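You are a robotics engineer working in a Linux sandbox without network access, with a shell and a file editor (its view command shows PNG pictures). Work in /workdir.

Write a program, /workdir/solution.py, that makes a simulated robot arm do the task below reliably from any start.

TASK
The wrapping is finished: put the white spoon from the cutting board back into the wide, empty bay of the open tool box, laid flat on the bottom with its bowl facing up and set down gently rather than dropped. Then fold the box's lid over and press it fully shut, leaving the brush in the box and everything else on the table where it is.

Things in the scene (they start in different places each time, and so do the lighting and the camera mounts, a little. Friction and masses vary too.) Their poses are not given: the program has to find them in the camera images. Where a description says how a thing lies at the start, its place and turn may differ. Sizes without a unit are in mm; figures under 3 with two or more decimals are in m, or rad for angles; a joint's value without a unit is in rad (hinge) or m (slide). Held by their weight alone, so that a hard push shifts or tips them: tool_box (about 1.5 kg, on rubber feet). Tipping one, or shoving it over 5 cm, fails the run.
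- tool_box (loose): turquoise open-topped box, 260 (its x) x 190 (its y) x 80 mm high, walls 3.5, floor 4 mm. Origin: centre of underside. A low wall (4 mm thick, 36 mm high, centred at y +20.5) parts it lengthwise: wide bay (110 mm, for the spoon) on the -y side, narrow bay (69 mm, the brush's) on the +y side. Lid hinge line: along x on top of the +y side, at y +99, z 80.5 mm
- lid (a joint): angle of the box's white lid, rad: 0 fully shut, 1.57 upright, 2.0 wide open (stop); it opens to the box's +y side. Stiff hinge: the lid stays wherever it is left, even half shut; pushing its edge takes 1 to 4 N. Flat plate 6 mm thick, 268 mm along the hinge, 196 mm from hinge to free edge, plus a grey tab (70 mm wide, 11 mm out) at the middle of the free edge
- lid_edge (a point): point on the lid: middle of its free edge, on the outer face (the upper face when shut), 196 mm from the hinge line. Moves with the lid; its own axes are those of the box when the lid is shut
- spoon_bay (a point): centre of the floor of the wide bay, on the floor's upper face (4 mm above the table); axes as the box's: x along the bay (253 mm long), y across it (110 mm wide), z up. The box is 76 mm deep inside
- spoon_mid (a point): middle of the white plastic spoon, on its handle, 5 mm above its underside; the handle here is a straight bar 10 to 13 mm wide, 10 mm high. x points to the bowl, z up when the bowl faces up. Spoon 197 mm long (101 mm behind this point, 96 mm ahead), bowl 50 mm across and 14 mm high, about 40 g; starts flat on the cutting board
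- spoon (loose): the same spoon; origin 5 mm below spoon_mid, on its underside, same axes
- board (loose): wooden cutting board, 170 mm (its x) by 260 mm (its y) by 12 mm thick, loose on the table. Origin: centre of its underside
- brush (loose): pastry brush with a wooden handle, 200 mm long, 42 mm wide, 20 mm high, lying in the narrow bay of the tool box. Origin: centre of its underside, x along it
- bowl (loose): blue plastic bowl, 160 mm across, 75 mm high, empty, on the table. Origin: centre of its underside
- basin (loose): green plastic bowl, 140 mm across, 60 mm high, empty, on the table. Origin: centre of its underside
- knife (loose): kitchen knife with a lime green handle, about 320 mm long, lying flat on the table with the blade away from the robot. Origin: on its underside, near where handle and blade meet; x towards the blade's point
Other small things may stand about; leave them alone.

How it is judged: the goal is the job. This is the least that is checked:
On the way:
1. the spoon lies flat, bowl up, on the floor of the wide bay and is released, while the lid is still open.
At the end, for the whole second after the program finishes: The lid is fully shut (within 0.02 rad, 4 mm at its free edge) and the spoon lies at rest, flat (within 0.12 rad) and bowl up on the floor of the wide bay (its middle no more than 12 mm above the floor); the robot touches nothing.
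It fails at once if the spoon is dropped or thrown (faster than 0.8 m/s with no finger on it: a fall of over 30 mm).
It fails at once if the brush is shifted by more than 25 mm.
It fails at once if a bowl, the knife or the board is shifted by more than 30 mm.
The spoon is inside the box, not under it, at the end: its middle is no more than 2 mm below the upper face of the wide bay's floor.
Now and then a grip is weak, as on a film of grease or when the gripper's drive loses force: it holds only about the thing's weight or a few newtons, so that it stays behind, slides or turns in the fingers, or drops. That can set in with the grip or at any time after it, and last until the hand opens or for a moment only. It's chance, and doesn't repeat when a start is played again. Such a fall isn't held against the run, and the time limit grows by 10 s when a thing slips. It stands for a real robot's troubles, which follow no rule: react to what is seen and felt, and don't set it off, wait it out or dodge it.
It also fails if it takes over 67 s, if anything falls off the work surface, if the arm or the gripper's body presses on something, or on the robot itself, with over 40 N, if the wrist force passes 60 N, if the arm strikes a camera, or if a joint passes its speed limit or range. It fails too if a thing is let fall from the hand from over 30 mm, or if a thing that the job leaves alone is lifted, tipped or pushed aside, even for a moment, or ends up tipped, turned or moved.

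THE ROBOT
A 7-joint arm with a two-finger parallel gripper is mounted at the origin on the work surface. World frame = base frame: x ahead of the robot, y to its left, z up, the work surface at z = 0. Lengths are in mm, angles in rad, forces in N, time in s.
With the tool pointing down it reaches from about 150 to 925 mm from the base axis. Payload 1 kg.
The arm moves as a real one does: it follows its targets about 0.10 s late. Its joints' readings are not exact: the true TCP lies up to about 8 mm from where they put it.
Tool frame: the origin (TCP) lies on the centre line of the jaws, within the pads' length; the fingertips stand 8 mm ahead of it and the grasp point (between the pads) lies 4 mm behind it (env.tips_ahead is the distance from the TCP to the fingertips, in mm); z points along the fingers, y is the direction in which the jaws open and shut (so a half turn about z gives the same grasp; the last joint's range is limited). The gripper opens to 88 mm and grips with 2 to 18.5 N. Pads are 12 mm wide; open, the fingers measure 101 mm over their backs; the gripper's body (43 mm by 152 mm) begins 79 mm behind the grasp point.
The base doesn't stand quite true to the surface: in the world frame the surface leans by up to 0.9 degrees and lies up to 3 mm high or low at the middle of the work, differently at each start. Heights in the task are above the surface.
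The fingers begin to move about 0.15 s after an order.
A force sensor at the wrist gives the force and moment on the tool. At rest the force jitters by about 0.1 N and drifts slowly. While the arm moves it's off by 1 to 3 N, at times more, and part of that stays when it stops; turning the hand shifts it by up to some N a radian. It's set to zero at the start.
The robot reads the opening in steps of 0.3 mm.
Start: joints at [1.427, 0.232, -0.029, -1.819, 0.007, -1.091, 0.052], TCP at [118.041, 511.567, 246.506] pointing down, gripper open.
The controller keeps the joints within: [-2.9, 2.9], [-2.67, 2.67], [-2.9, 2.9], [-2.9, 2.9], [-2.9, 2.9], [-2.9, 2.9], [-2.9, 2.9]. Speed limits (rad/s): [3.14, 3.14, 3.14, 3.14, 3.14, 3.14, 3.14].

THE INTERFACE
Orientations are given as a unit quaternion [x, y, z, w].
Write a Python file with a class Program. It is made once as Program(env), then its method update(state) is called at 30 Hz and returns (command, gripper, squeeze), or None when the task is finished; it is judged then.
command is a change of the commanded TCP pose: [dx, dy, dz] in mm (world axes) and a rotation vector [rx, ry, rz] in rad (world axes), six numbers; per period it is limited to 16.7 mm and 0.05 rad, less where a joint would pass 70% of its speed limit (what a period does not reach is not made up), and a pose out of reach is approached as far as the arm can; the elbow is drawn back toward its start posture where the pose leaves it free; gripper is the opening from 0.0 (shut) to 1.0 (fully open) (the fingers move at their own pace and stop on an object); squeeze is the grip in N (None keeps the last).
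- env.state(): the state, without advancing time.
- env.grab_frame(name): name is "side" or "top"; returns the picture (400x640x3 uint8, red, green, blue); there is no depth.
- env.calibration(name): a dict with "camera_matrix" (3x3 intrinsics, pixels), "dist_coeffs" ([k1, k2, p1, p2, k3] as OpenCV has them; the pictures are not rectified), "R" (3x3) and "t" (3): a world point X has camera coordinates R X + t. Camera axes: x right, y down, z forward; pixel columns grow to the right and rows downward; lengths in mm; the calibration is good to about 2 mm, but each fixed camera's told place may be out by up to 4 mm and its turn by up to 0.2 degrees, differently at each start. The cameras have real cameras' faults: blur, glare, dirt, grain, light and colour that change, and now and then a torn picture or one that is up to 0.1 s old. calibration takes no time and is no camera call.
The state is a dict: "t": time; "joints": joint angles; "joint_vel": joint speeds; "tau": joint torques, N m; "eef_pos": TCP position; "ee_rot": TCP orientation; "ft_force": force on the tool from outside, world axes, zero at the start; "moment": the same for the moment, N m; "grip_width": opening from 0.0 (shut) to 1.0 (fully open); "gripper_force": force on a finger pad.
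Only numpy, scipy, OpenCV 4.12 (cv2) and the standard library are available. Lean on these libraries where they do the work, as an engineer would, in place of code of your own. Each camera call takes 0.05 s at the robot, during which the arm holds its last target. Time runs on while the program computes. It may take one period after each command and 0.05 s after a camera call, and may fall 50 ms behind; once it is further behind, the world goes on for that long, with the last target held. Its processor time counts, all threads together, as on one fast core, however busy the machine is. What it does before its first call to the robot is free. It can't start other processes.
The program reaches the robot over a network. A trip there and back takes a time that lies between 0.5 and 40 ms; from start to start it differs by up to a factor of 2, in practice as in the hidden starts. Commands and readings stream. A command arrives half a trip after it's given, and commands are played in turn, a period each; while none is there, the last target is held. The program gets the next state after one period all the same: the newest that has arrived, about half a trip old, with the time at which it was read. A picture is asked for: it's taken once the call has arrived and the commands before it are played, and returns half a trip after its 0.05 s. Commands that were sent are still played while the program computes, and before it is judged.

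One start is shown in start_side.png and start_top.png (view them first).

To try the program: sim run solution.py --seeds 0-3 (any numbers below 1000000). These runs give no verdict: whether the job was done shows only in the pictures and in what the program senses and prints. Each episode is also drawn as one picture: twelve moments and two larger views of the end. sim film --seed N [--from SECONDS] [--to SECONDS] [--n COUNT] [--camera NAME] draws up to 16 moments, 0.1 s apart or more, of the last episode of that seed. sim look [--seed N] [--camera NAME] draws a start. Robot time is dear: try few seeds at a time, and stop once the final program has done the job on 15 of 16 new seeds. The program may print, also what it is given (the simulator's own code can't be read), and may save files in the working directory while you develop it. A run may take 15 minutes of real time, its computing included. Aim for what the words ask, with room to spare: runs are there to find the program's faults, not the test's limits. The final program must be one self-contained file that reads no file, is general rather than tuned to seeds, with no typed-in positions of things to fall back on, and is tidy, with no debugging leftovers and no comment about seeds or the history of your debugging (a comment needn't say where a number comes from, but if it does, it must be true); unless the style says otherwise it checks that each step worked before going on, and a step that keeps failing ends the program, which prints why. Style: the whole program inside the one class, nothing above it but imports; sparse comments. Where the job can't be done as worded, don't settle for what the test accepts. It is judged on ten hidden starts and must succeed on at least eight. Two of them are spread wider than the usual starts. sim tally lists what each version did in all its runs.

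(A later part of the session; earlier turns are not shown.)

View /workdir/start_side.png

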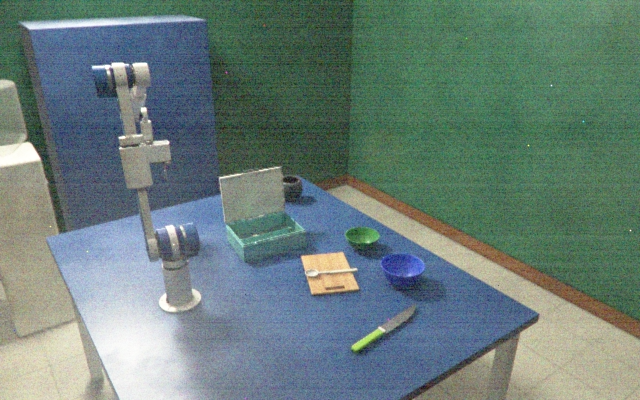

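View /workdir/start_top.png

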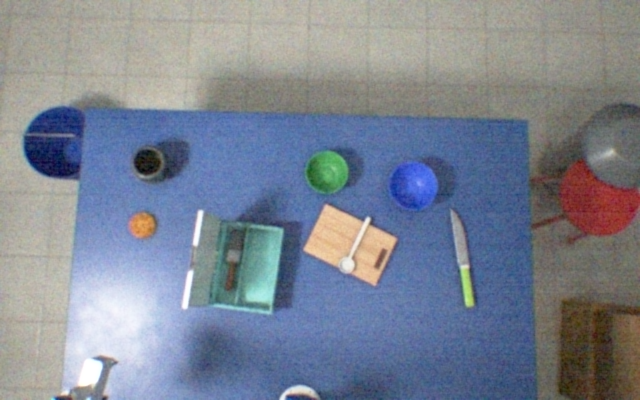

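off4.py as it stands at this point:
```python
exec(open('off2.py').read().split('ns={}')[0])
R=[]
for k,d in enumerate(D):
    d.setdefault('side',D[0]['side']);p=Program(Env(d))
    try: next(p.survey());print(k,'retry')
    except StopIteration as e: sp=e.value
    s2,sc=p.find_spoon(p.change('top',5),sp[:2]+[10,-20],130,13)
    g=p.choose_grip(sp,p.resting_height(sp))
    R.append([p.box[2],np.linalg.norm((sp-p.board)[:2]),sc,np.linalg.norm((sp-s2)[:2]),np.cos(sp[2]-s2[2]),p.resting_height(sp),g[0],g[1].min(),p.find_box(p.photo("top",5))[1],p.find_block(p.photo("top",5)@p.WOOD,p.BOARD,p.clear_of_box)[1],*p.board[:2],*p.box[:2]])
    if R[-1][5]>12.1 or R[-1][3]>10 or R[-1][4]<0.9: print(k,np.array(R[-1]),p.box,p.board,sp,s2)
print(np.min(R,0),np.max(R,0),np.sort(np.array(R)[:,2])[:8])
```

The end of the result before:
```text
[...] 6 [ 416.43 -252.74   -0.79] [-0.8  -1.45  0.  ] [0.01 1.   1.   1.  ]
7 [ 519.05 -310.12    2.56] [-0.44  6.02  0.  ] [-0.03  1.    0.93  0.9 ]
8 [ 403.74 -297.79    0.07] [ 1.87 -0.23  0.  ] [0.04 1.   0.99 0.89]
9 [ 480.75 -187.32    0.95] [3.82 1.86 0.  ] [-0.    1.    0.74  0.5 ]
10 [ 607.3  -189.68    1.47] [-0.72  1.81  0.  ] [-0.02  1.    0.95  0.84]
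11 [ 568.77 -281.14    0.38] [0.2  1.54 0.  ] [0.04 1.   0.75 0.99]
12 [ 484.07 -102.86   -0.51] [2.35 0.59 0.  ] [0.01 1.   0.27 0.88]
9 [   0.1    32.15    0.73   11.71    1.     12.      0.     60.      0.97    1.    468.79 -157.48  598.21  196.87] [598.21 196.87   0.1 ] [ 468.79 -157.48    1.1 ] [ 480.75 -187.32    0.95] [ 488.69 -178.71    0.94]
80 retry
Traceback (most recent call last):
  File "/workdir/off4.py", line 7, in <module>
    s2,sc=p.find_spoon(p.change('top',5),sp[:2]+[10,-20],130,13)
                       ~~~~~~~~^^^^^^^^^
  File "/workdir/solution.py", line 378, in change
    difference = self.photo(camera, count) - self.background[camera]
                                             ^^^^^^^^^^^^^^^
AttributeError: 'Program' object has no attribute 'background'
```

```bash
cd /workdir; sed -i "s/print(k,'retry')/print(k,'retry');continue/" off4.py; python off4.py; awk 'length>120' solution.py; cat solution.py
```

```text
9 [   0.1    32.15    0.73   11.71    1.     12.      0.     60.      0.97    1.    468.79 -157.48  598.21  196.87] [598.21 196.87   0.1 ] [ 468.79 -157.48    1.1 ] [ 480.75 -187.32    0.95] [ 488.69 -178.71    0.94]
80 retry
[  -0.23    4.7     0.73    0.08    1.     12.      0.     60.      0.76    0.92  347.68 -356.62  419.45   16.08] [  0.18  37.61   1.    11.71   1.    12.     0.    60.     1.     1.   624.05 -51.93 686.51 319.7 ] [0.73 0.75 0.82 0.87 0.9  0.91 0.94 0.94]
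import cv2
import numpy as np
from scipy import optimize
from scipy.interpolate import PchipInterpolator
from scipy.spatial.transform import Rotation


class Program:
    BOX = (130.0, 95.0, 80.0)  # half length, half width, height
    BOARD = (85.0, 130.0, 12.0)
    HINGE = (99.0, 80.5)
    BAY = (126.5, 55.0)  # half length, half width
    BAY_Y, FLOOR, LID_TOP = -36.5, 4.0, 86.5
    OVER_RIM, OVER_LID = 125.0, 325.0  # fingertip heights for travel
    TIP_GAP = 1.5  # from the fingertips down to the held spoon's underside
    STROKE, LET_GO = 88.0, 34.0  # finger openings
    SQUEEZE, RATE = 18.0, 30.0
    GREEN, WOOD = np.float32([-1, 2, -1]), np.float32([1.2, 0, -0.8])  # weights on log red, green, blue

    def __init__(self, env):
        self.env = env
        self.cal = {camera: env.calibration(camera) for camera in ("top", "side")}
        self.state = env.state()
        self.target = self.tips()
        self.turn = Rotation.from_quat(self.state["ee_rot"])
        axis = self.turn.apply([1, 0, 0])
        self.yaw = np.arctan2(axis[1], axis[0])
        self.opening = self.STROKE
        self.level, self.level_error = 0.0, 18.0  # the height the arm reads for the table, and its uncertainty
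        self.steps = self.job()

    def update(self, state):
        self.state = state
        try:
            return next(self.steps, None)
        except RuntimeError as reason:
            print("Stopped:", reason)
            return None

    # ---- The job ----

    def job(self):
        spoon = yield from self.survey()
        for _ in range(4):
            trouble = (yield from self.pick(spoon)) or (yield from self.carry()) or (yield from self.set_down())
            if trouble:
                print("Trouble with the spoon:", trouble)
            spoon = yield from self.step_back_and_look(spoon[:2])
            # A spoon that fell close to a wall may be leaning on it.
            if self.room_in_bay(spoon) > (5 if trouble else -3):
                break
        else:
            raise RuntimeError("the spoon could not be laid flat in the bay")
        for _ in range(3):
            trouble = yield from self.shut_lid()
            if not trouble:
                print(f"Done: the lid is shut and the spoon lies {self.room_in_bay(spoon):.0f} mm from the walls")
                return
            print("Lid not shut:", trouble)
        raise RuntimeError("the lid could not be shut")

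    def survey(self):
        """Find the box and the board; returns the spoon's pose."""
        for _ in range(5):
            top, side = self.photo("top", 7), self.photo("side", 5)
            self.box, box_score = self.find_box(top)
            self.board, board_score = self.find_block(top @ self.WOOD, self.BOARD, self.clear_of_box)
            spoon, spoon_score = self.find_spoon(top, self.board[:2], 100, self.BOARD[2] + 9)
            if spoon_score < 0.6:
                spoon, spoon_score = max((spoon, spoon_score), self.find_spoon_from_side(side), key=lambda fit: fit[1])
            if min(box_score, board_score, spoon_score) > 0.45:
                break
            yield from self.wait(0.7)
        else:
            raise RuntimeError("the box, the board or the spoon cannot be made out")
        self.box_yaw = self.nearest_half_turn(self.box[2], 0)
        self.bay = self.to_world(self.box, [0, self.BAY_Y, 0])[:2]
        self.background = {"top": self.without_spoon(top, spoon), "side": side}
        return spoon

    def pick(self, spoon):
        """Grip the spoon's handle. Like the other steps, returns what went wrong, or None."""
        x, y, _ = self.to_local(self.box, [*spoon[:2], 0])
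        if abs(x) < self.BOX[0] + 30 and y > 10:
            raise RuntimeError("the spoon lies too close to the brush or the lid to be gripped")
        yaw = self.nearest_half_turn(spoon[2], self.box_yaw)
        self.bowl_turn = spoon[2] - yaw
        under = self.resting_height(spoon)
        air = under - self.ground([*spoon[:2], 0])
        self.grip_at, gaps = self.choose_grip(spoon, under)
        left, right = np.clip(gaps / 2, 9, 30)
        place, self.opening = self.to_world(spoon, [self.grip_at, (left - right) / 2, 0])[:2], left + right
        highest = self.level + under + self.level_error
        if (abs(self.to_local(self.box, [*place, 0])) < np.add(self.BOX, 55)).all():
            yield from self.travel([*place, self.level + self.BOX[2] + self.level_error], yaw)
            z = yield from self.touch(highest, speed=30)
        else:
            yield from self.travel([*place, highest + 8], yaw)
            z = None
        if z is None:
            z = yield from self.touch(self.level + under - (4 if air > 12 else self.level_error + 12))
        if z is not None:
            yield from self.move([*place, z + self.TIP_GAP])
            if z > highest:
                return "the fingers met something above it"
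            if air < 0.1:
                self.level, self.level_error = z - under, 11.0
        return (yield from self.grip())

    def choose_grip(self, spoon, under):
        """The roomiest spot on the handle near its middle, and the free width left and right of it."""
        options = []
        for along in (0, -15, 15, -30, 30, -45):
            lane = np.moveaxis(np.mgrid[along - 14:along + 15:7, 1:61, 0:1], 0, -1)
            blocked = [self.ground(self.to_world(spoon, lane * [1, side, 1])) > under + 5 for side in (1, -1)]
            options.append((along, np.array([lane[side][:, 1].min(initial=60) for side in blocked])))
        return max(options, key=lambda option: min(*option[1], 36) - abs(option[0]) / 5)

    def grip(self):
        for _ in range(2):
            yield from self.fingers(0)
            on_handle = 7 < self.width() < 18
            if on_handle and self.state["gripper_force"] > self.SQUEEZE / 2:
                return None
            yield from self.fingers(max(self.LET_GO, self.width() + 10))
            if not on_handle:
                return "the fingers missed its handle"
        return "the grip is weak"

    def middle_to_hand(self):
        return self.to_world([0, 0, self.yaw + self.bowl_turn], [self.grip_at, 0, 0])[:2]

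    def carry(self):
        height = self.level + self.OVER_RIM
        yield from self.move([*self.target[:2], height], speed=110, stop=self.empty)
        yield from self.move(self.target, self.box_yaw, stop=self.empty)
        yield from self.wait(0.15)
        if self.empty():
            return "it slipped out as it was lifted"
        height += max(0, 100 * abs(np.sin(self.find_tilt())) - 10)
        for place in (self.target[:2], self.bay + self.middle_to_hand()):
            yield from self.move([*place, height], speed=200, stop=self.empty)
        return "it slipped out on the way" if self.empty() else None

    def set_down(self):
        above, floor = self.target, self.level + self.FLOOR + self.TIP_GAP
        for _ in range(3):
            yield from self.settle()
            if self.empty():
                return "it slipped out over the box"
            tilt, place = self.find_tilt(), above[:2]
            if abs(tilt) < 0.4:
                seen, score = self.find_spoon(self.change("top", 3), self.bay, 40, above[2] - self.level + 7,
                                              [self.yaw + self.bowl_turn])
                if score > 0.45:
                    place = place + np.clip(0.8 * (self.bay - seen[:2]), -15, 15)
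            # A spoon that turned in the fingers is set on its low end and swung down about it.
            uphill = np.array([np.cos(self.yaw), np.sin(self.yaw)]) * np.sign(tilt)
            last = np.arcsin((self.level_error + 5) / 100)
            path = [[*(place - uphill * 85 * (1 - np.cos(a))), floor + 100 * np.sin(a)]
                    for a in np.linspace(max(abs(tilt), last), last, 8)]
            yield from self.move([*path[0][:2], above[2]], speed=120, stop=self.empty)
            pushed = self.push_detector(7)
            if (yield from self.follow(path, speed=70, stop=lambda: pushed() or self.empty())):
                return (yield from self.land(floor - self.level_error - 12))
            yield from self.recoil()
            yield from self.follow([[*self.target[:2], above[2]], above], speed=110, stop=self.empty)
        raise RuntimeError("the spoon keeps catching on its way into the bay")

    def land(self, lowest):
        """Rest the spoon on the floor, let go, and feel the floor's height with the fingertips."""
        yield from self.feel_floor(lowest, 0)
        if self.empty():
            return "it slipped out in the bay"
        yield from self.fingers(self.LET_GO)
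        yield from self.move(self.target + [0, 0, 1])
        z = yield from self.feel_floor(lowest, 3)
        self.level, self.level_error = z - self.FLOOR, 3.0
        return None

    def feel_floor(self, lowest, back_off):
        z = yield from self.touch(lowest, press=3, speed=11)
        if z is None:
            raise RuntimeError("the bay's floor cannot be felt")
        yield from self.move([*self.target[:2], z + back_off])
        return z

    def step_back_and_look(self, origin):
        """Clear the top camera's view and return the spoon's pose."""
        place = self.tips()[:2]
        yield from self.travel(self.behind_lid(self.OVER_LID), self.box_yaw)
        halfway, half = (place + origin) / 2, np.linalg.norm(place - origin) / 2
        for centre, reach in ((place, 130), (place, 200), (halfway, half + 120)):
            spoon, score = self.find_spoon(self.change("top", 5), centre, reach, 13)
            if score > 0.5:
                return spoon
        raise RuntimeError("the spoon cannot be seen")

    def shut_lid(self):
        """Sweep the shut fingers round the hinge behind the lid, then press on it."""
        self.opening = 0
        angle = np.linspace(2.08, 0.1, 30)
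        # The radius shrinks so that friction on the lid holds the box down.
        radius, out = np.interp(angle, [0, 1.6], [155, 175]), 6 + 7 * np.sin(angle)
        c, s = np.cos(angle), np.sin(angle)
        arc = self.to_world(self.box, np.c_[np.full_like(c, self.push_x()), self.HINGE[0] - radius * c + out * s,
                                            self.HINGE[1] + radius * s + out * c + self.level])
        yield from self.travel(self.behind_lid(arc[0, 2]), self.box_yaw)
        trouble = "it resisted"
        if (yield from self.follow(arc, speed=70, stop=self.push_detector(13))):
            shut = self.level + self.LID_TOP
            z = yield from self.touch(shut - 20, press=8)
            trouble = None if z is not None and z < shut + self.level_error else "it was not felt at the rim's height"
        yield from self.recoil()
        yield from self.move(self.target + [0, 0, 70])
        yield from self.settle()
        return trouble

    # ---- Scene geometry. A flat pose is (x, y, yaw). ----

    @staticmethod
    def to_world(pose, points):
        pose, points = np.asarray(pose), np.asarray(points)
        c, s = np.cos(pose[..., 2]), np.sin(pose[..., 2])
        x, y, z = np.moveaxis(points, -1, 0)
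        return np.stack(np.broadcast_arrays(pose[..., 0] + c * x - s * y, pose[..., 1] + s * x + c * y, z), -1)

    def to_local(self, pose, points):
        return self.to_world([0, 0, -pose[2]], np.asarray(points) - [pose[0], pose[1], 0])

    @staticmethod
    def nearest_half_turn(yaw, reference):
        return yaw + np.pi * np.round((reference - yaw) / np.pi)

    def push_x(self):
        """Where along the hinge to push: the middle, or nearer the robot if that is a long reach."""
        excess = np.linalg.norm(self.to_world(self.box, [0, 230, 0])) - 760
        return -np.clip(1.3 * excess, 0, 95) * np.sign(np.cos(self.box[2]))

    def behind_lid(self, z):
        return self.to_world(self.box, [self.push_x(), 230, z])

    def clear_of_box(self, poses):
        x, y, _ = self.to_local(self.box, poses).T
        return (abs(x) > 190) | (y < -150) | (y > 280)

    def ground(self, points):
        """Height of the table, the board or the box under world points."""
        local = self.to_local(self.box, points)
        inset = (np.array(self.BOX) - abs(local))[..., :2].min(-1)
        on_board = (abs(self.to_local(self.board, points)) < self.BOARD)[..., :2].all(-1)
        return np.select([inset < 0, inset < 3.5, abs(local[..., 1] - 20.5) < 2],
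                         [on_board * self.BOARD[2], self.BOX[2], 36.0], self.FLOOR)

    def resting_height(self, spoon):
        """Height under the middle of a straight bar laid on the ground as the spoon is."""
        run = np.arange(1.0, 90.0, 2.0)
        ahead, behind = (self.ground(self.to_world(spoon, np.outer(run, [side, 0, 0]))) for side in (1, -1))
        return ((np.outer(ahead, run) + np.outer(run, behind)) / np.add.outer(run, run)).max()

    def room_in_bay(self, spoon):
        """Least distance from the spoon to the bay's walls; negative if it sticks out."""
        ends = self.to_local(self.box, self.to_world(spoon, [[-96, 0, 0], [71, 0, 0]]))[:, :2]
        return (self.BAY - abs(ends - [0, self.BAY_Y]) - [[5], [25]]).min()

    # ---- Motion. Positions are those of the fingertips, with the tool pointing down. ----

    def tips(self):
        return np.array(self.state["eef_pos"]) - [0, 0, self.env.tips_ahead]

    def force(self):
        return np.array(self.state["ft_force"])

    def width(self):
        return self.state["grip_width"] * self.STROKE

    def empty(self):
        return self.width() < 4

    def command(self, position, yaw):
        spin = (Rotation.from_euler("xz", [np.pi, yaw]) * self.turn.inv()).as_rotvec()
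        spin /= max(1, np.linalg.norm(spin) / 0.05)
        change = np.r_[position - self.target, spin]
        self.target, self.yaw, self.turn = np.array(position), yaw, Rotation.from_rotvec(spin) * self.turn
        return change, self.opening / self.STROKE, self.SQUEEZE

    def wait(self, seconds):
        for _ in range(round(seconds * self.RATE)):
            yield self.command(self.target, self.yaw)

    def follow(self, points, yaw=None, speed=250.0, stop=lambda: False):
        """Move smoothly through the points at a mean speed; False if stop() cut the move short."""
        points = np.vstack([self.target, points])
        run = np.r_[0, np.cumsum(np.linalg.norm(np.diff(points, axis=0), axis=1) + 1e-6)]
        path = PchipInterpolator(run / run[-1], points)
        start, swing = self.yaw, 0.0 if yaw is None else yaw - self.yaw
        seconds = max(run[-1] / speed, np.sqrt(run[-1] / 300), abs(swing) / 0.85, 0.1)
        for phase in np.linspace(0, np.pi, int(seconds * self.RATE) + 2)[1:]:
            if stop():
                return False
            share = (1 - np.cos(phase)) / 2
            yield self.command(path(share), start + share * swing)
        return True

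    def move(self, point, yaw=None, **options):
        return (yield from self.follow([point], yaw, **options))

    def settle(self):
        """Come to rest in free space, and take up any motion that the controller left out."""
        yield from self.wait(0.3)
        turn = Rotation.from_quat(self.state["ee_rot"])
        if np.linalg.norm(self.tips() - self.target) > 4 or (turn * self.turn.inv()).magnitude() > 0.02:
            self.target, self.turn = self.tips(), turn

    def travel(self, point, yaw):
        """Go to a point by way of a height that clears the open lid."""
        yield from self.move([*self.target[:2], self.OVER_LID])
        yield from self.move([*point[:2], self.OVER_LID], yaw, speed=320)
        yield from self.settle()
        yield from self.move(point)

    def push_detector(self, limit):
        rest = self.force()
        return lambda: np.linalg.norm(self.force() - rest) > limit

    def recoil(self):
        """Pull the target back to where the arm is, which ends a push."""
        yield self.command(self.target + np.clip(self.tips() - self.target, -9, 9), self.yaw)

    def touch(self, lowest, press=4.0, speed=14.0):
        """Creep down until something pushes back; returns the fingertips' height there, or None."""
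        yield from self.wait(0.25)
        forces = [self.force()[2]]
        while self.target[2] > lowest:
            yield self.command(self.target - [0, 0, speed / self.RATE], self.yaw)
            forces.append(self.force()[2])
            if forces[-1] - np.median(forces) > press:
                return self.tips()[2]
        return None

    def fingers(self, opening):
        self.opening = opening
        yield from self.wait(0.3)
        for _ in range(15):
            before = self.width()
            yield from self.wait(0.13)
            if abs(self.width() - before) < 0.4:
                break

    # ---- Vision ----

    def project(self, camera, points):
        cal = self.cal[camera]
        pixels, _ = cv2.projectPoints(np.array(points, float).reshape(-1, 3), cv2.Rodrigues(cal["R"])[0],
                                      cal["t"], cal["camera_matrix"], cal["dist_coeffs"])
        return pixels.reshape(*np.shape(points)[:-1], 2).astype(np.float32)

    @staticmethod
    def sample(image, pixels):
        return cv2.remap(image, np.asarray(pixels, np.float32), None, cv2.INTER_LINEAR,
                         borderMode=cv2.BORDER_REPLICATE)

    @staticmethod
    def maximise(score, start, steps):
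        simplex = np.vstack([np.zeros(len(steps)), np.eye(len(steps))])
        fit = optimize.minimize(lambda u: -score(start + u * steps), simplex[0], method="Nelder-Mead",
                                options={"initial_simplex": simplex, "xatol": 0.05, "fatol": 1e-3})
        return start + fit.x * steps, -fit.fun

    def photo(self, camera, count):
        """Log colours, averaged over several frames without each pixel's extremes."""
        frames = np.array([self.env.grab_frame(camera) for _ in range(count)])
        mean = (frames.sum(0, dtype=np.float32) - frames.min(0) - frames.max(0)) / (count - 2)
        return np.log(cv2.GaussianBlur(mean, (0, 0), 0.6) + 6)

    def change(self, camera, count):
        """How the view differs from the scene at the start, apart from overall light."""
        difference = self.photo(camera, count) - self.background[camera]
        return difference - np.median(difference[::4, ::4], (0, 1))

    def without_spoon(self, top, spoon):
        outline = [(-114, 20), (35, 20), (50, 39), (110, 39), (110, -39), (50, -39), (35, -20), (-114, -20)]
        pixels = self.project("top", self.to_world(spoon, [(x, y, self.BOARD[2] + 9) for x, y in outline]))
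        mask = cv2.fillPoly(np.zeros(top.shape[:2], np.uint8), [np.int32(pixels.round())], 1)
        filled = cv2.inpaint(np.uint8(np.round(top * 45)), mask, 3, cv2.INPAINT_NS)
        return np.where(mask[..., None], np.float32(filled) / 45, top)

    def prober(self, camera, feature, centre, half, z, probes):
        """A function that reads the feature at a shape's probe points, for many poses on a level plane."""
        cell, corner = 2.0, np.asarray(centre) - half
        xs, ys = np.meshgrid(*[c + np.arange(0, 2 * half, cell) for c in corner])
        plan = self.sample(feature, self.project(camera, np.dstack([xs, ys, np.full_like(xs, z)])))
        corner, probes = np.float32(corner), np.float32(probes)
        return lambda poses: self.sample(
            plan, (self.to_world(np.float32(poses).reshape(-1, 1, 3), probes)[..., :2] - corner) / cell)

    @staticmethod
    def scan(score, centre, reach, step, yaws):
        """The best place on a grid for each yaw; returns the best few of these poses."""
        grid = np.mgrid[-reach:reach:step, -reach:reach:step].reshape(2, -1).T
        grid = grid[np.hypot(*grid.T) < reach] + centre
        best = []
        for yaw in yaws:
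            poses = np.c_[grid, np.full(len(grid), yaw)]
            best.append(poses[score(poses).argmax()])
        return np.array(best)[np.argsort(-score(best))[:6]]

    def outline_contrast(self, camera, feature, pose, size):
        """How much higher the feature is just inside a block's outline than just outside."""
        corners = np.array([(x, y, z) for x in (-1, 1) for y in (-1, 1) for z in (0, 1)]) * size
        hull = cv2.convexHull(self.project(camera, self.to_world(pose, corners)))
        sides = np.roll(hull, -1, 0) - hull
        lengths = np.linalg.norm(sides, axis=2, keepdims=True) + 1e-6
        inward = sides[..., ::-1] * [-1, 1] / lengths
        line = hull + sides * np.linspace(0.03, 0.97, 24)[:, None]
        step = sum(self.sample(feature, line + d * inward) - self.sample(feature, line - d * inward)
                   for d in (1, 2, 4)) / 3
        return np.average(np.tanh(step / 0.3).mean(1), weights=lengths.ravel())

    def fit_block(self, camera, feature, start, size):
        return self.maximise(lambda pose: self.outline_contrast(camera, feature, pose, size), start, [8, 8, 0.06])

    def find_block(self, feature, size, allowed=lambda poses: True):
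        """Best pose and score of a block that is high in a top-view feature, anywhere in front of the robot."""
        centre, reach = (450.0, 0.0), 560.0
        rim = np.array([p for s in (-1, 1) for u in np.linspace(-0.85, 0.85, 6) for p in ((s, u, 0), (u, s, 0))])
        outward = 14 * np.trunc(rim)
        probes = np.r_[rim * size - outward, rim * size + outward]
        read = self.prober("top", feature, centre, reach + 100, size[2], probes)

        def score(poses):
            inside, outside = np.split(read(poses), 2, 1)
            return np.tanh((inside - outside) / 0.1).mean(1) * allowed(poses)

        starts = self.scan(score, centre, reach, 12.0, np.arange(-np.pi / 2, np.pi / 2, 0.13))
        fits = [self.fit_block("top", feature, start, size) for start in starts]
        best, _ = max(fits, key=lambda fit: fit[1] + 2 * score([fit[0]])[0])
        return best, score([best])[0]

    def find_box(self, top):
        green = top @ self.GREEN
        box, score = self.find_block(green, self.BOX)
        # The dark brush hides the green floor on the hinge's side.
        lines = self.to_world(box, [[(x, y, 20) for x in range(-80, 81, 8)] for y in (55, -55)])
        left, right = self.sample(green + top[..., 1], self.project("top", lines)).mean(1)
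        return box + [0, 0, np.pi * (left > right)], score

    @staticmethod
    def spoon_probes(gap):
        """Points just inside the spoon's outline, then two sets of their neighbours just outside it."""
        triples = [[(x, y, 0) for y in (0, 6 + gap, -6 - gap)] for x in np.linspace(-92, 34, 10)]
        triples += [[(71 + r * np.cos(a + d), r * np.sin(a + d), 0)
                     for r, d in ((25 - gap, 0), (25 + gap, 0.2), (25 + gap, -0.2))] for a in np.linspace(-2.3, 2.3, 7)]
        triples += [[(-101 + gap, 0, 0), (-101 - gap, 2, 0), (-101 - gap, -2, 0)]]
        return np.swapaxes(triples, 0, 1).reshape(-1, 3)

    def find_spoon(self, image, centre, reach, z, yaws=np.arange(-np.pi, np.pi, 0.09), camera="top"):
        """Best pose and score of a pale handle with a round bowl, its middle within reach of the centre."""
        # White is bluer than wood, and redder than the table and the box.
        paleness = cv2.transform(image, np.float32([[-0.6, 0, 1], [0.8, -0.2, -0.2]]))
        loose, tight = (self.prober(camera, paleness, centre, reach + 130, z, self.spoon_probes(gap)) for gap in (8, 4))

        def score(poses, read=loose, scale=0.07):
            on, left, right = np.split(read(poses), 3, 1)
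            contrast = on - np.maximum(left, right)
            return np.tanh(np.maximum(contrast[..., 0], contrast[..., 1]) / scale).mean(1)

        starts = self.scan(score, centre, reach, 5.0, yaws)
        fits = [self.maximise(lambda pose: score(pose, tight, 0.2)[0], start, [3, 3, 0.03])[0] for start in starts]
        best = fits[(score(fits) + score(fits, tight, 0.2)).argmax()]
        return best, score(best)[0]

    def find_spoon_from_side(self, side):
        """For when glare hides the spoon from the top. The board, seen by both, lines the cameras up."""
        board, _ = self.fit_block("side", side @ self.WOOD, self.board, self.BOARD)
        spoon, score = self.find_spoon(side, board[:2], 100, self.BOARD[2] + 7, camera="side")
        return spoon + (self.board - board) * [1, 1, 0], score

    def find_tilt(self):
        """The held spoon's slope along the tool's x axis, from the side view; 0 if it cannot be made out."""
        change = self.change("side", 3)
        tilts = np.arange(-1.5, 1.51, 0.05)
        run = np.r_[-95:-20:12j, 20:90:12j]
        axes = np.c_[np.cos(tilts) * np.cos(self.yaw), np.cos(tilts) * np.sin(self.yaw), np.sin(tilts)]
        middle = self.tips() + [0, 0, 4 - self.level]
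        line = self.project("side", middle + axes[:, None] * (run[:, None] - self.grip_at) * np.cos(self.bowl_turn))
        hand = np.int32(self.project("side", middle + [[0, 0, 25], [0, 0, 200]]))
        off_hand = cv2.polylines(np.ones(change.shape[:2], np.float32), [hand], False, 0, 15)
        normal = (line[:, -1:] - line[:, :1])[..., ::-1] * [-1, 1]
        aside = normal / np.linalg.norm(normal, axis=2, keepdims=True) * np.where(run > 42, 8, 3.5)[:, None]
        scores = []
        for shift in np.mgrid[-4:5, -4:5].reshape(2, -1).T:
            on, left, right = (self.sample(change, line + shift + side * aside) for side in (0, 1, -1))
            ridge = np.minimum((on * (on - left)).sum(2), (on * (on - right)).sum(2))
            ridge = np.tanh(ridge.clip(0) / (np.linalg.norm(on, axis=2) + 0.05) / 0.2)
            scores.append((ridge * self.sample(off_hand, line + shift)).mean(1))
        best = np.max(scores, 0)
        return tilts[best.argmax()] if best.max() > 0.22 else 0.0
```

```bash
cd /workdir; python - <<'E'
s=open('solution.py').read()
def rep(a,b):
    global s
    assert s.count(a)==1,a
    s=s.replace(a,b)
rep("self.step_back_and_look(spoon[:2])","self.step_back_and_look(spoon[:2], placed=not trouble)")
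rep("def step_back_and_look(self, origin):","def step_back_and_look(self, origin, placed):")
rep('''        halfway, half =''','''        if placed:
            # With its landing felt, a faint sight of it through glare is enough.
            spoon, score = self.find_spoon(self.change("top", 5), self.bay, 35, 13, [self.yaw + self.bowl_turn])
            if score > 0.3:
                return spoon
        halfway, half =''')
rep('''        raise RuntimeError("the spoon cannot be seen")''','''        spoon, score = self.find_spoon_from_side(self.photo("side", 5))
        if score > 0.6:
            return spoon
        raise RuntimeError("the spoon cannot be seen")''')
open('solution.py','w').write(s)
E
cat solution.py dbg_tail.py > dbg.py; sim run dbg.py --seeds 168
```

```text
seed 168: stopped at 0.62 s: the program stopped with an error, or used up its computing time (0.62 s)
  peaks (forces smoothed over 0.04 s; joint_speed as a share of its limit): {'wrist_N': 0.01, 'joint_speed': 0.0}
  printed:
    Traceback (most recent call last):
      File "/workdir/dbg.py", line 525, in update
        r = Base.update(s, st)
      File "/workdir/dbg.py", line 35, in update
        return next(self.steps, None)
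      File "/workdir/dbg.py", line 43, in job
        spoon = yield from self.survey()
                ^^^^^^^^^^^^^^^^^^^^^^^^
      File "/workdir/dbg.py", line 70, in survey
        spoon, spoon_score = max((spoon, spoon_score), self.find_spoon_from_side(side), key=lambda fit: fit[1])
                                                       ~~~~~~~~~~~~~~~~~~~~~~~~~^^^^^^
      File "/workdir/dbg.py", line 484, in find_spoon_from_side
        spoon, score = self.find_spoon(side, board[:2], 100, self.BOARD[2] + 7, camera="side")
                       ~~~~~~~~~~~~~~~^^^^^^^^^^^^^^^^^^^^^^^^^^^^^^^^^^^^^^^^^^^^^^^^^^^^^^^^
    TypeError: Program.find_spoon() got an unexpected keyword argument 'camera'
    0.0 spoon [-166.61 -292.44] -0.65 sc 0.27 room -269
1 run
```

```bash
cd /workdir; sim run solution.py --seeds 168; sim run solution.py --seeds 5000-5007
```

```text
seed 168: ran (30.77 s, 0.99 s of it while the program computed)
  peaks (forces smoothed over 0.04 s; joint_speed as a share of its limit): {'wrist_N': 11.41, 'joint_speed': 0.37}
  printed:
    Done: the lid is shut and the spoon lies 21 mm from the walls
seed 168 drawn, picture: /workdir/pics/film_43_168.png
1 run
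seed 5000: ran (32.53 s, 1.05 s of it while the program computed)
  peaks (forces smoothed over 0.04 s; joint_speed as a share of its limit): {'wrist_N': 14.67, 'joint_speed': 0.58}
  printed:
    Done: the lid is shut and the spoon lies 28 mm from the walls
seed 5001: ran (30.82 s, 0.96 s of it while the program computed)
  peaks (forces smoothed over 0.04 s; joint_speed as a share of its limit): {'wrist_N': 10.46, 'joint_speed': 0.31}
  printed:
    Done: the lid is shut and the spoon lies 25 mm from the walls
seed 5002: ran (31.96 s, 1.02 s of it while the program computed)
  peaks (forces smoothed over 0.04 s; joint_speed as a share of its limit): {'wrist_N': 11.92, 'joint_speed': 0.37}
  printed:
    Done: the lid is shut and the spoon lies 27 mm from the walls
seed 5003: ran (32.42 s, 0.96 s of it while the program computed)
  peaks (forces smoothed over 0.04 s; joint_speed as a share of its limit): {'wrist_N': 14.29, 'joint_speed': 0.5}
  printed:
    Done: the lid is shut and the spoon lies 19 mm from the walls
seed 5004: ran (33.69 s, 0.88 s of it while the program computed)
  peaks (forces smoothed over 0.04 s; joint_speed as a share of its limit): {'wrist_N': 10.59, 'joint_speed': 0.57}
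  printed:
    Done: the lid is shut and the spoon lies 21 mm from the walls
seed 5005: ran (33.34 s, 0.99 s of it while the program computed)
  peaks (forces smoothed over 0.04 s; joint_speed as a share of its limit): {'wrist_N': 12.58, 'joint_speed': 0.68}
  printed:
    Done: the lid is shut and the spoon lies 26 mm from the walls
seed 5006: ran (32.3 s, 0.89 s of it while the program computed)
  peaks (forces smoothed over 0.04 s; joint_speed as a share of its limit): {'wrist_N': 12.15, 'joint_speed': 0.58}
  printed:
    Done: the lid is shut and the spoon lies 24 mm from the walls
seed 5007: ran (31.42 s, 0.84 s of it while the program computed)
  peaks (forces smoothed over 0.04 s; joint_speed as a share of its limit): {'wrist_N': 10.94, 'joint_speed': 0.4}
  printed:
    Done: the lid is shut and the spoon lies 25 mm from the walls
seed 5000 drawn, picture: /workdir/pics/film_51_5000.png
seed 5001 drawn, picture: /workdir/pics/film_51_5001.png
seed 5002 drawn, picture: /workdir/pics/film_51_5002.png
seed 5003 drawn, picture: /workdir/pics/film_51_5003.png
seed 5004 drawn, picture: /workdir/pics/film_51_5004.png
seed 5005 drawn, picture: /workdir/pics/film_51_5005.png
seed 5006 drawn, picture: /workdir/pics/film_51_5006.png
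seed 5007 drawn, picture: /workdir/pics/film_51_5007.png
8 run
```

```bash
cd /workdir; sim run solution.py --seeds 5008-5015 | grep -v drawn; for s in $(seq 5000 5015); do sim film --seed $s --from 0 --to 23 --n 2 --camera top; done | awk '{print $2}' > parts.txt; head -2 parts.txt; python -c "
import cv2;print(cv2.imread(open('parts.txt').readline().strip()).shape)"
```

```text
seed 5008: ran (32.85 s, 0.96 s of it while the program computed)
  peaks (forces smoothed over 0.04 s; joint_speed as a share of its limit): {'wrist_N': 11.45, 'joint_speed': 0.37}
  printed:
    Done: the lid is shut and the spoon lies 25 mm from the walls
seed 5009: ran (34.47 s, 0.97 s of it while the program computed)
  peaks (forces smoothed over 0.04 s; joint_speed as a share of its limit): {'wrist_N': 11.52, 'joint_speed': 0.37}
  printed:
    Done: the lid is shut and the spoon lies 22 mm from the walls
seed 5010: ran (31.77 s, 0.97 s of it while the program computed)
  peaks (forces smoothed over 0.04 s; joint_speed as a share of its limit): {'wrist_N': 12.89, 'joint_speed': 0.46}
  printed:
    Done: the lid is shut and the spoon lies 23 mm from the walls
seed 5011: ran (32.87 s, 0.91 s of it while the program computed)
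  peaks (forces smoothed over 0.04 s; joint_speed as a share of its limit): {'wrist_N': 10.85, 'joint_speed': 0.38}
  printed:
    Done: the lid is shut and the spoon lies 25 mm from the walls
seed 5012: ran (31.87 s, 0.91 s of it while the program computed)
  peaks (forces smoothed over 0.04 s; joint_speed as a share of its limit): {'wrist_N': 11.87, 'joint_speed': 0.39}
  printed:
    Done: the lid is shut and the spoon lies 25 mm from the walls
seed 5013: ran (32.54 s, 0.88 s of it while the program computed)
  peaks (forces smoothed over 0.04 s; joint_speed as a share of its limit): {'wrist_N': 12.46, 'joint_speed': 0.39}
  printed:
    Done: the lid is shut and the spoon lies 22 mm from the walls
seed 5014: ran (32.53 s, 0.78 s of it while the program computed)
  peaks (forces smoothed over 0.04 s; joint_speed as a share of its limit): {'wrist_N': 12.5, 'joint_speed': 0.39}
  printed:
    Done: the lid is shut and the spoon lies 21 mm from the walls
seed 5015: ran (32.02 s, 0.76 s of it while the program computed)
  peaks (forces smoothed over 0.04 s; joint_speed as a share of its limit): {'wrist_N': 11.56, 'joint_speed': 0.39}
  printed:
    Done: the lid is shut and the spoon lies 23 mm from the walls
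8 run
/workdir/pics/part_6_5000.png
/workdir/pics/part_7_5001.png
(450, 1200, 3)
```

```bash
cd /workdir; python - <<'E'
import cv2,numpy as np,glob
R=[]
for s,f in zip(range(5000,5016),open('parts.txt').read().split()):
    p=cv2.imread(f);e=cv2.imread(glob.glob(f'pics/film_*_{s}.png')[0])[675:]
    a,b,c,d=p[:,:600],p[:,600:],e[:,:600],e[:,600:]
    ov=cv2.addWeighted(a,.5,c,.5,0)[130:380,70:490]
    t=np.hstack([b[130:380,130:360],ov,cv2.resize(d[170:320,180:360],(300,250))]).copy();cv2.putText(t,str(s),(4,16),0,.5,(0,255,255));R.append(t)
for k in (0,1): cv2.imwrite(['m.png','m2.png'][k],np.vstack([np.hstack(R[i:i+2]) for i in range(8*k,8*k+8,2)]))
E
sim tally
```

View /workdir/m.png

View /workdir/m2.png

```text
version 1, cap.py: 13 runs, on seeds 0-11,168; peak wrist force 0 N, highest fall 0 mm, largest shift of a thing to be left alone 0 mm
version 2, dbg.py: 2 runs, on seeds 0-1; peak wrist force 15 N, highest fall 0 mm, largest shift of a thing to be left alone 0 mm
version 3, dbg.py: 6 runs, on seeds 6-11; peak wrist force 12 N, highest fall 0 mm, largest shift of a thing to be left alone 0 mm
version 4, inj.py: 6 runs, on seeds 0-5; peak wrist force 12 N, highest fall 92 mm, largest shift of a thing to be left alone 0 mm
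version 5, inj.py: 6 runs, on seeds 0-5; peak wrist force 19 N, highest fall 91 mm, largest shift of a thing to be left alone 3 mm
version 6, inj.py: 4 runs, on seeds 2,5,9,11; peak wrist force 13 N, highest fall 78 mm, largest shift of a thing to be left alone 1 mm
version 7, dbg.py: 4 runs, on seeds 116,137,184,197; peak wrist force 12 N, highest fall 0 mm, largest shift of a thing to be left alone 1 mm
version 8, dbg.py: 1 runs, on seeds 168; peak wrist force 0 N, highest fall 0 mm, largest shift of a thing to be left alone 0 mm
version 9, solution.py as it stands: 17 runs, on seeds 168,5000-5015; peak wrist force 15 N, highest fall 0 mm, largest shift of a thing to be left alone 0 mm
```

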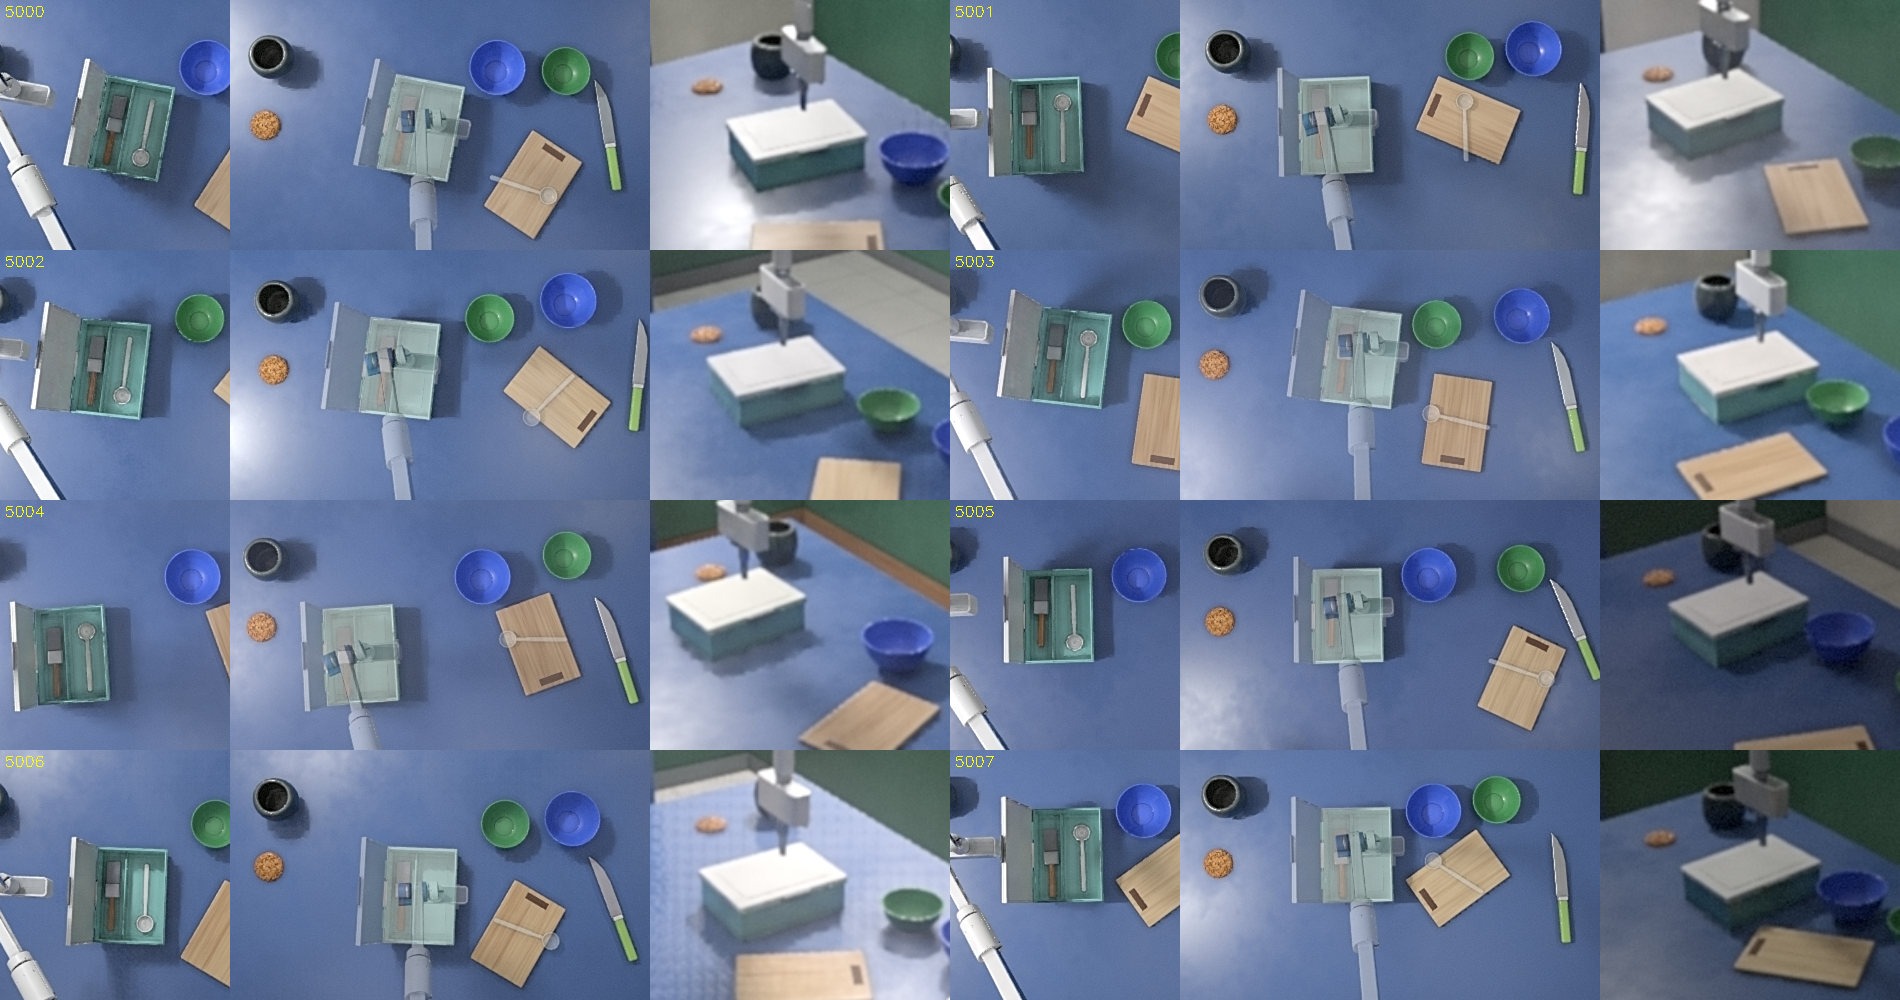

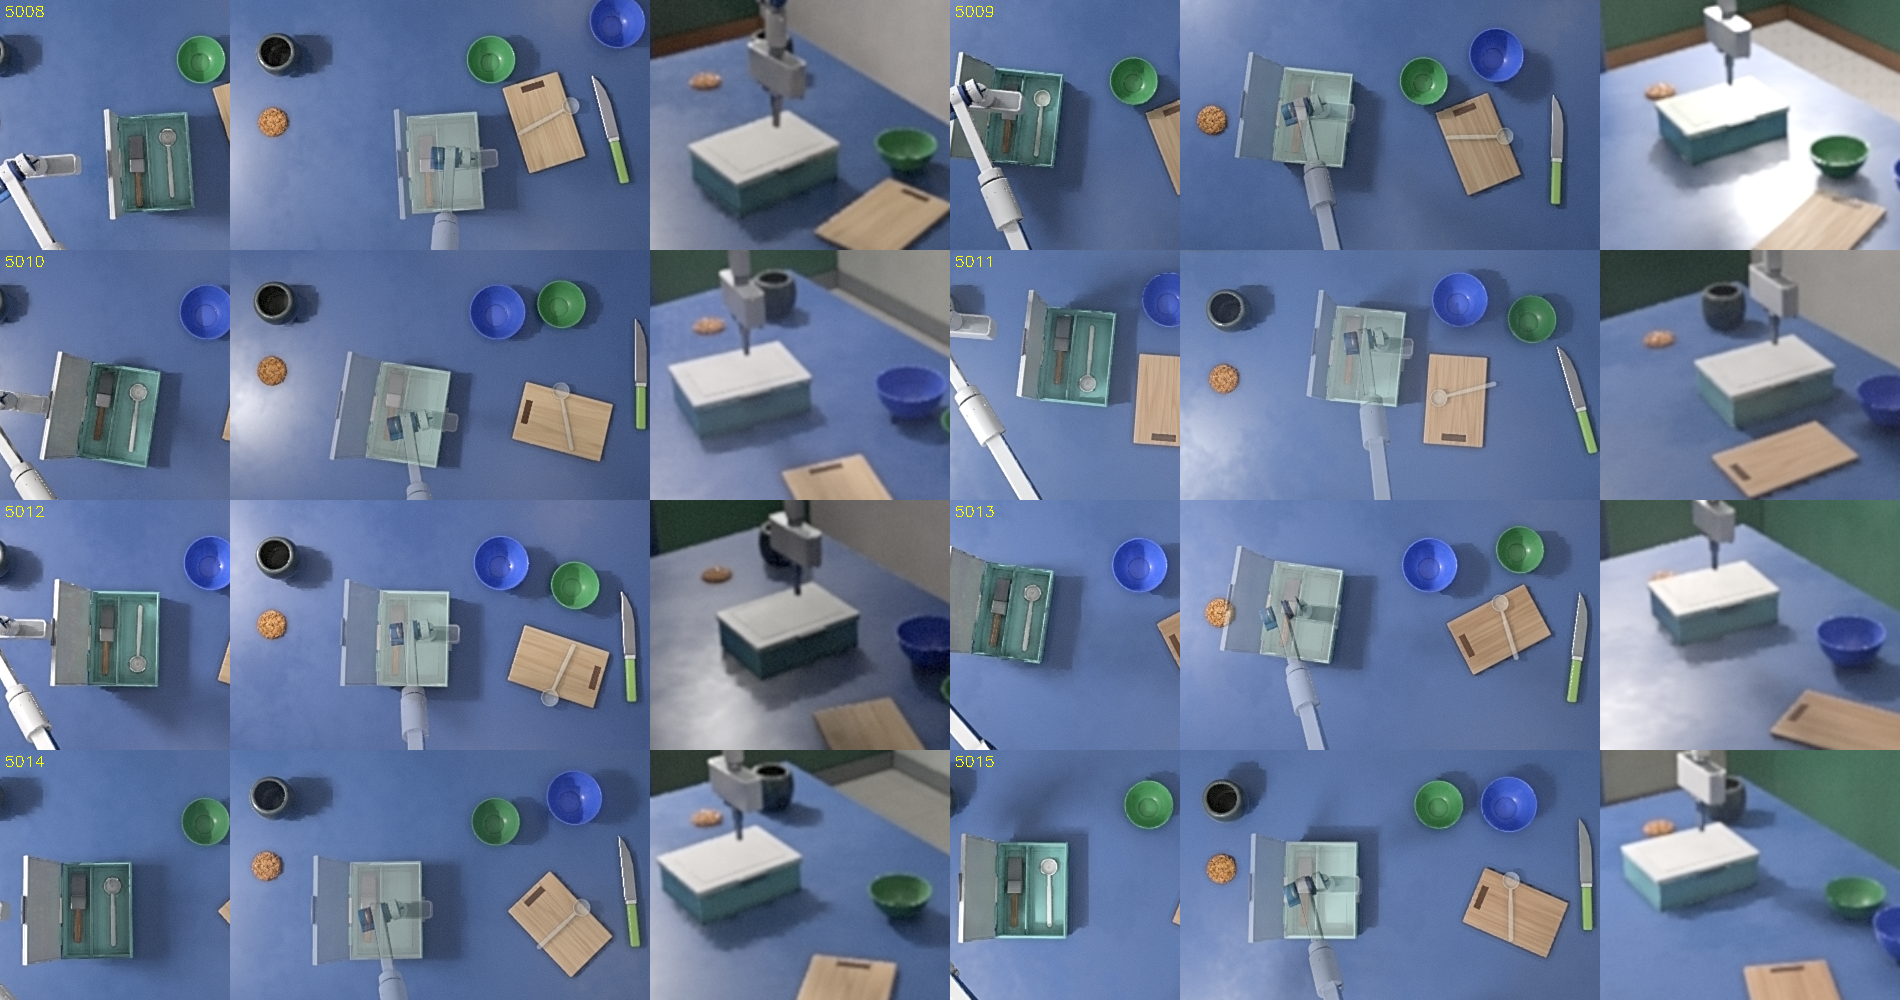

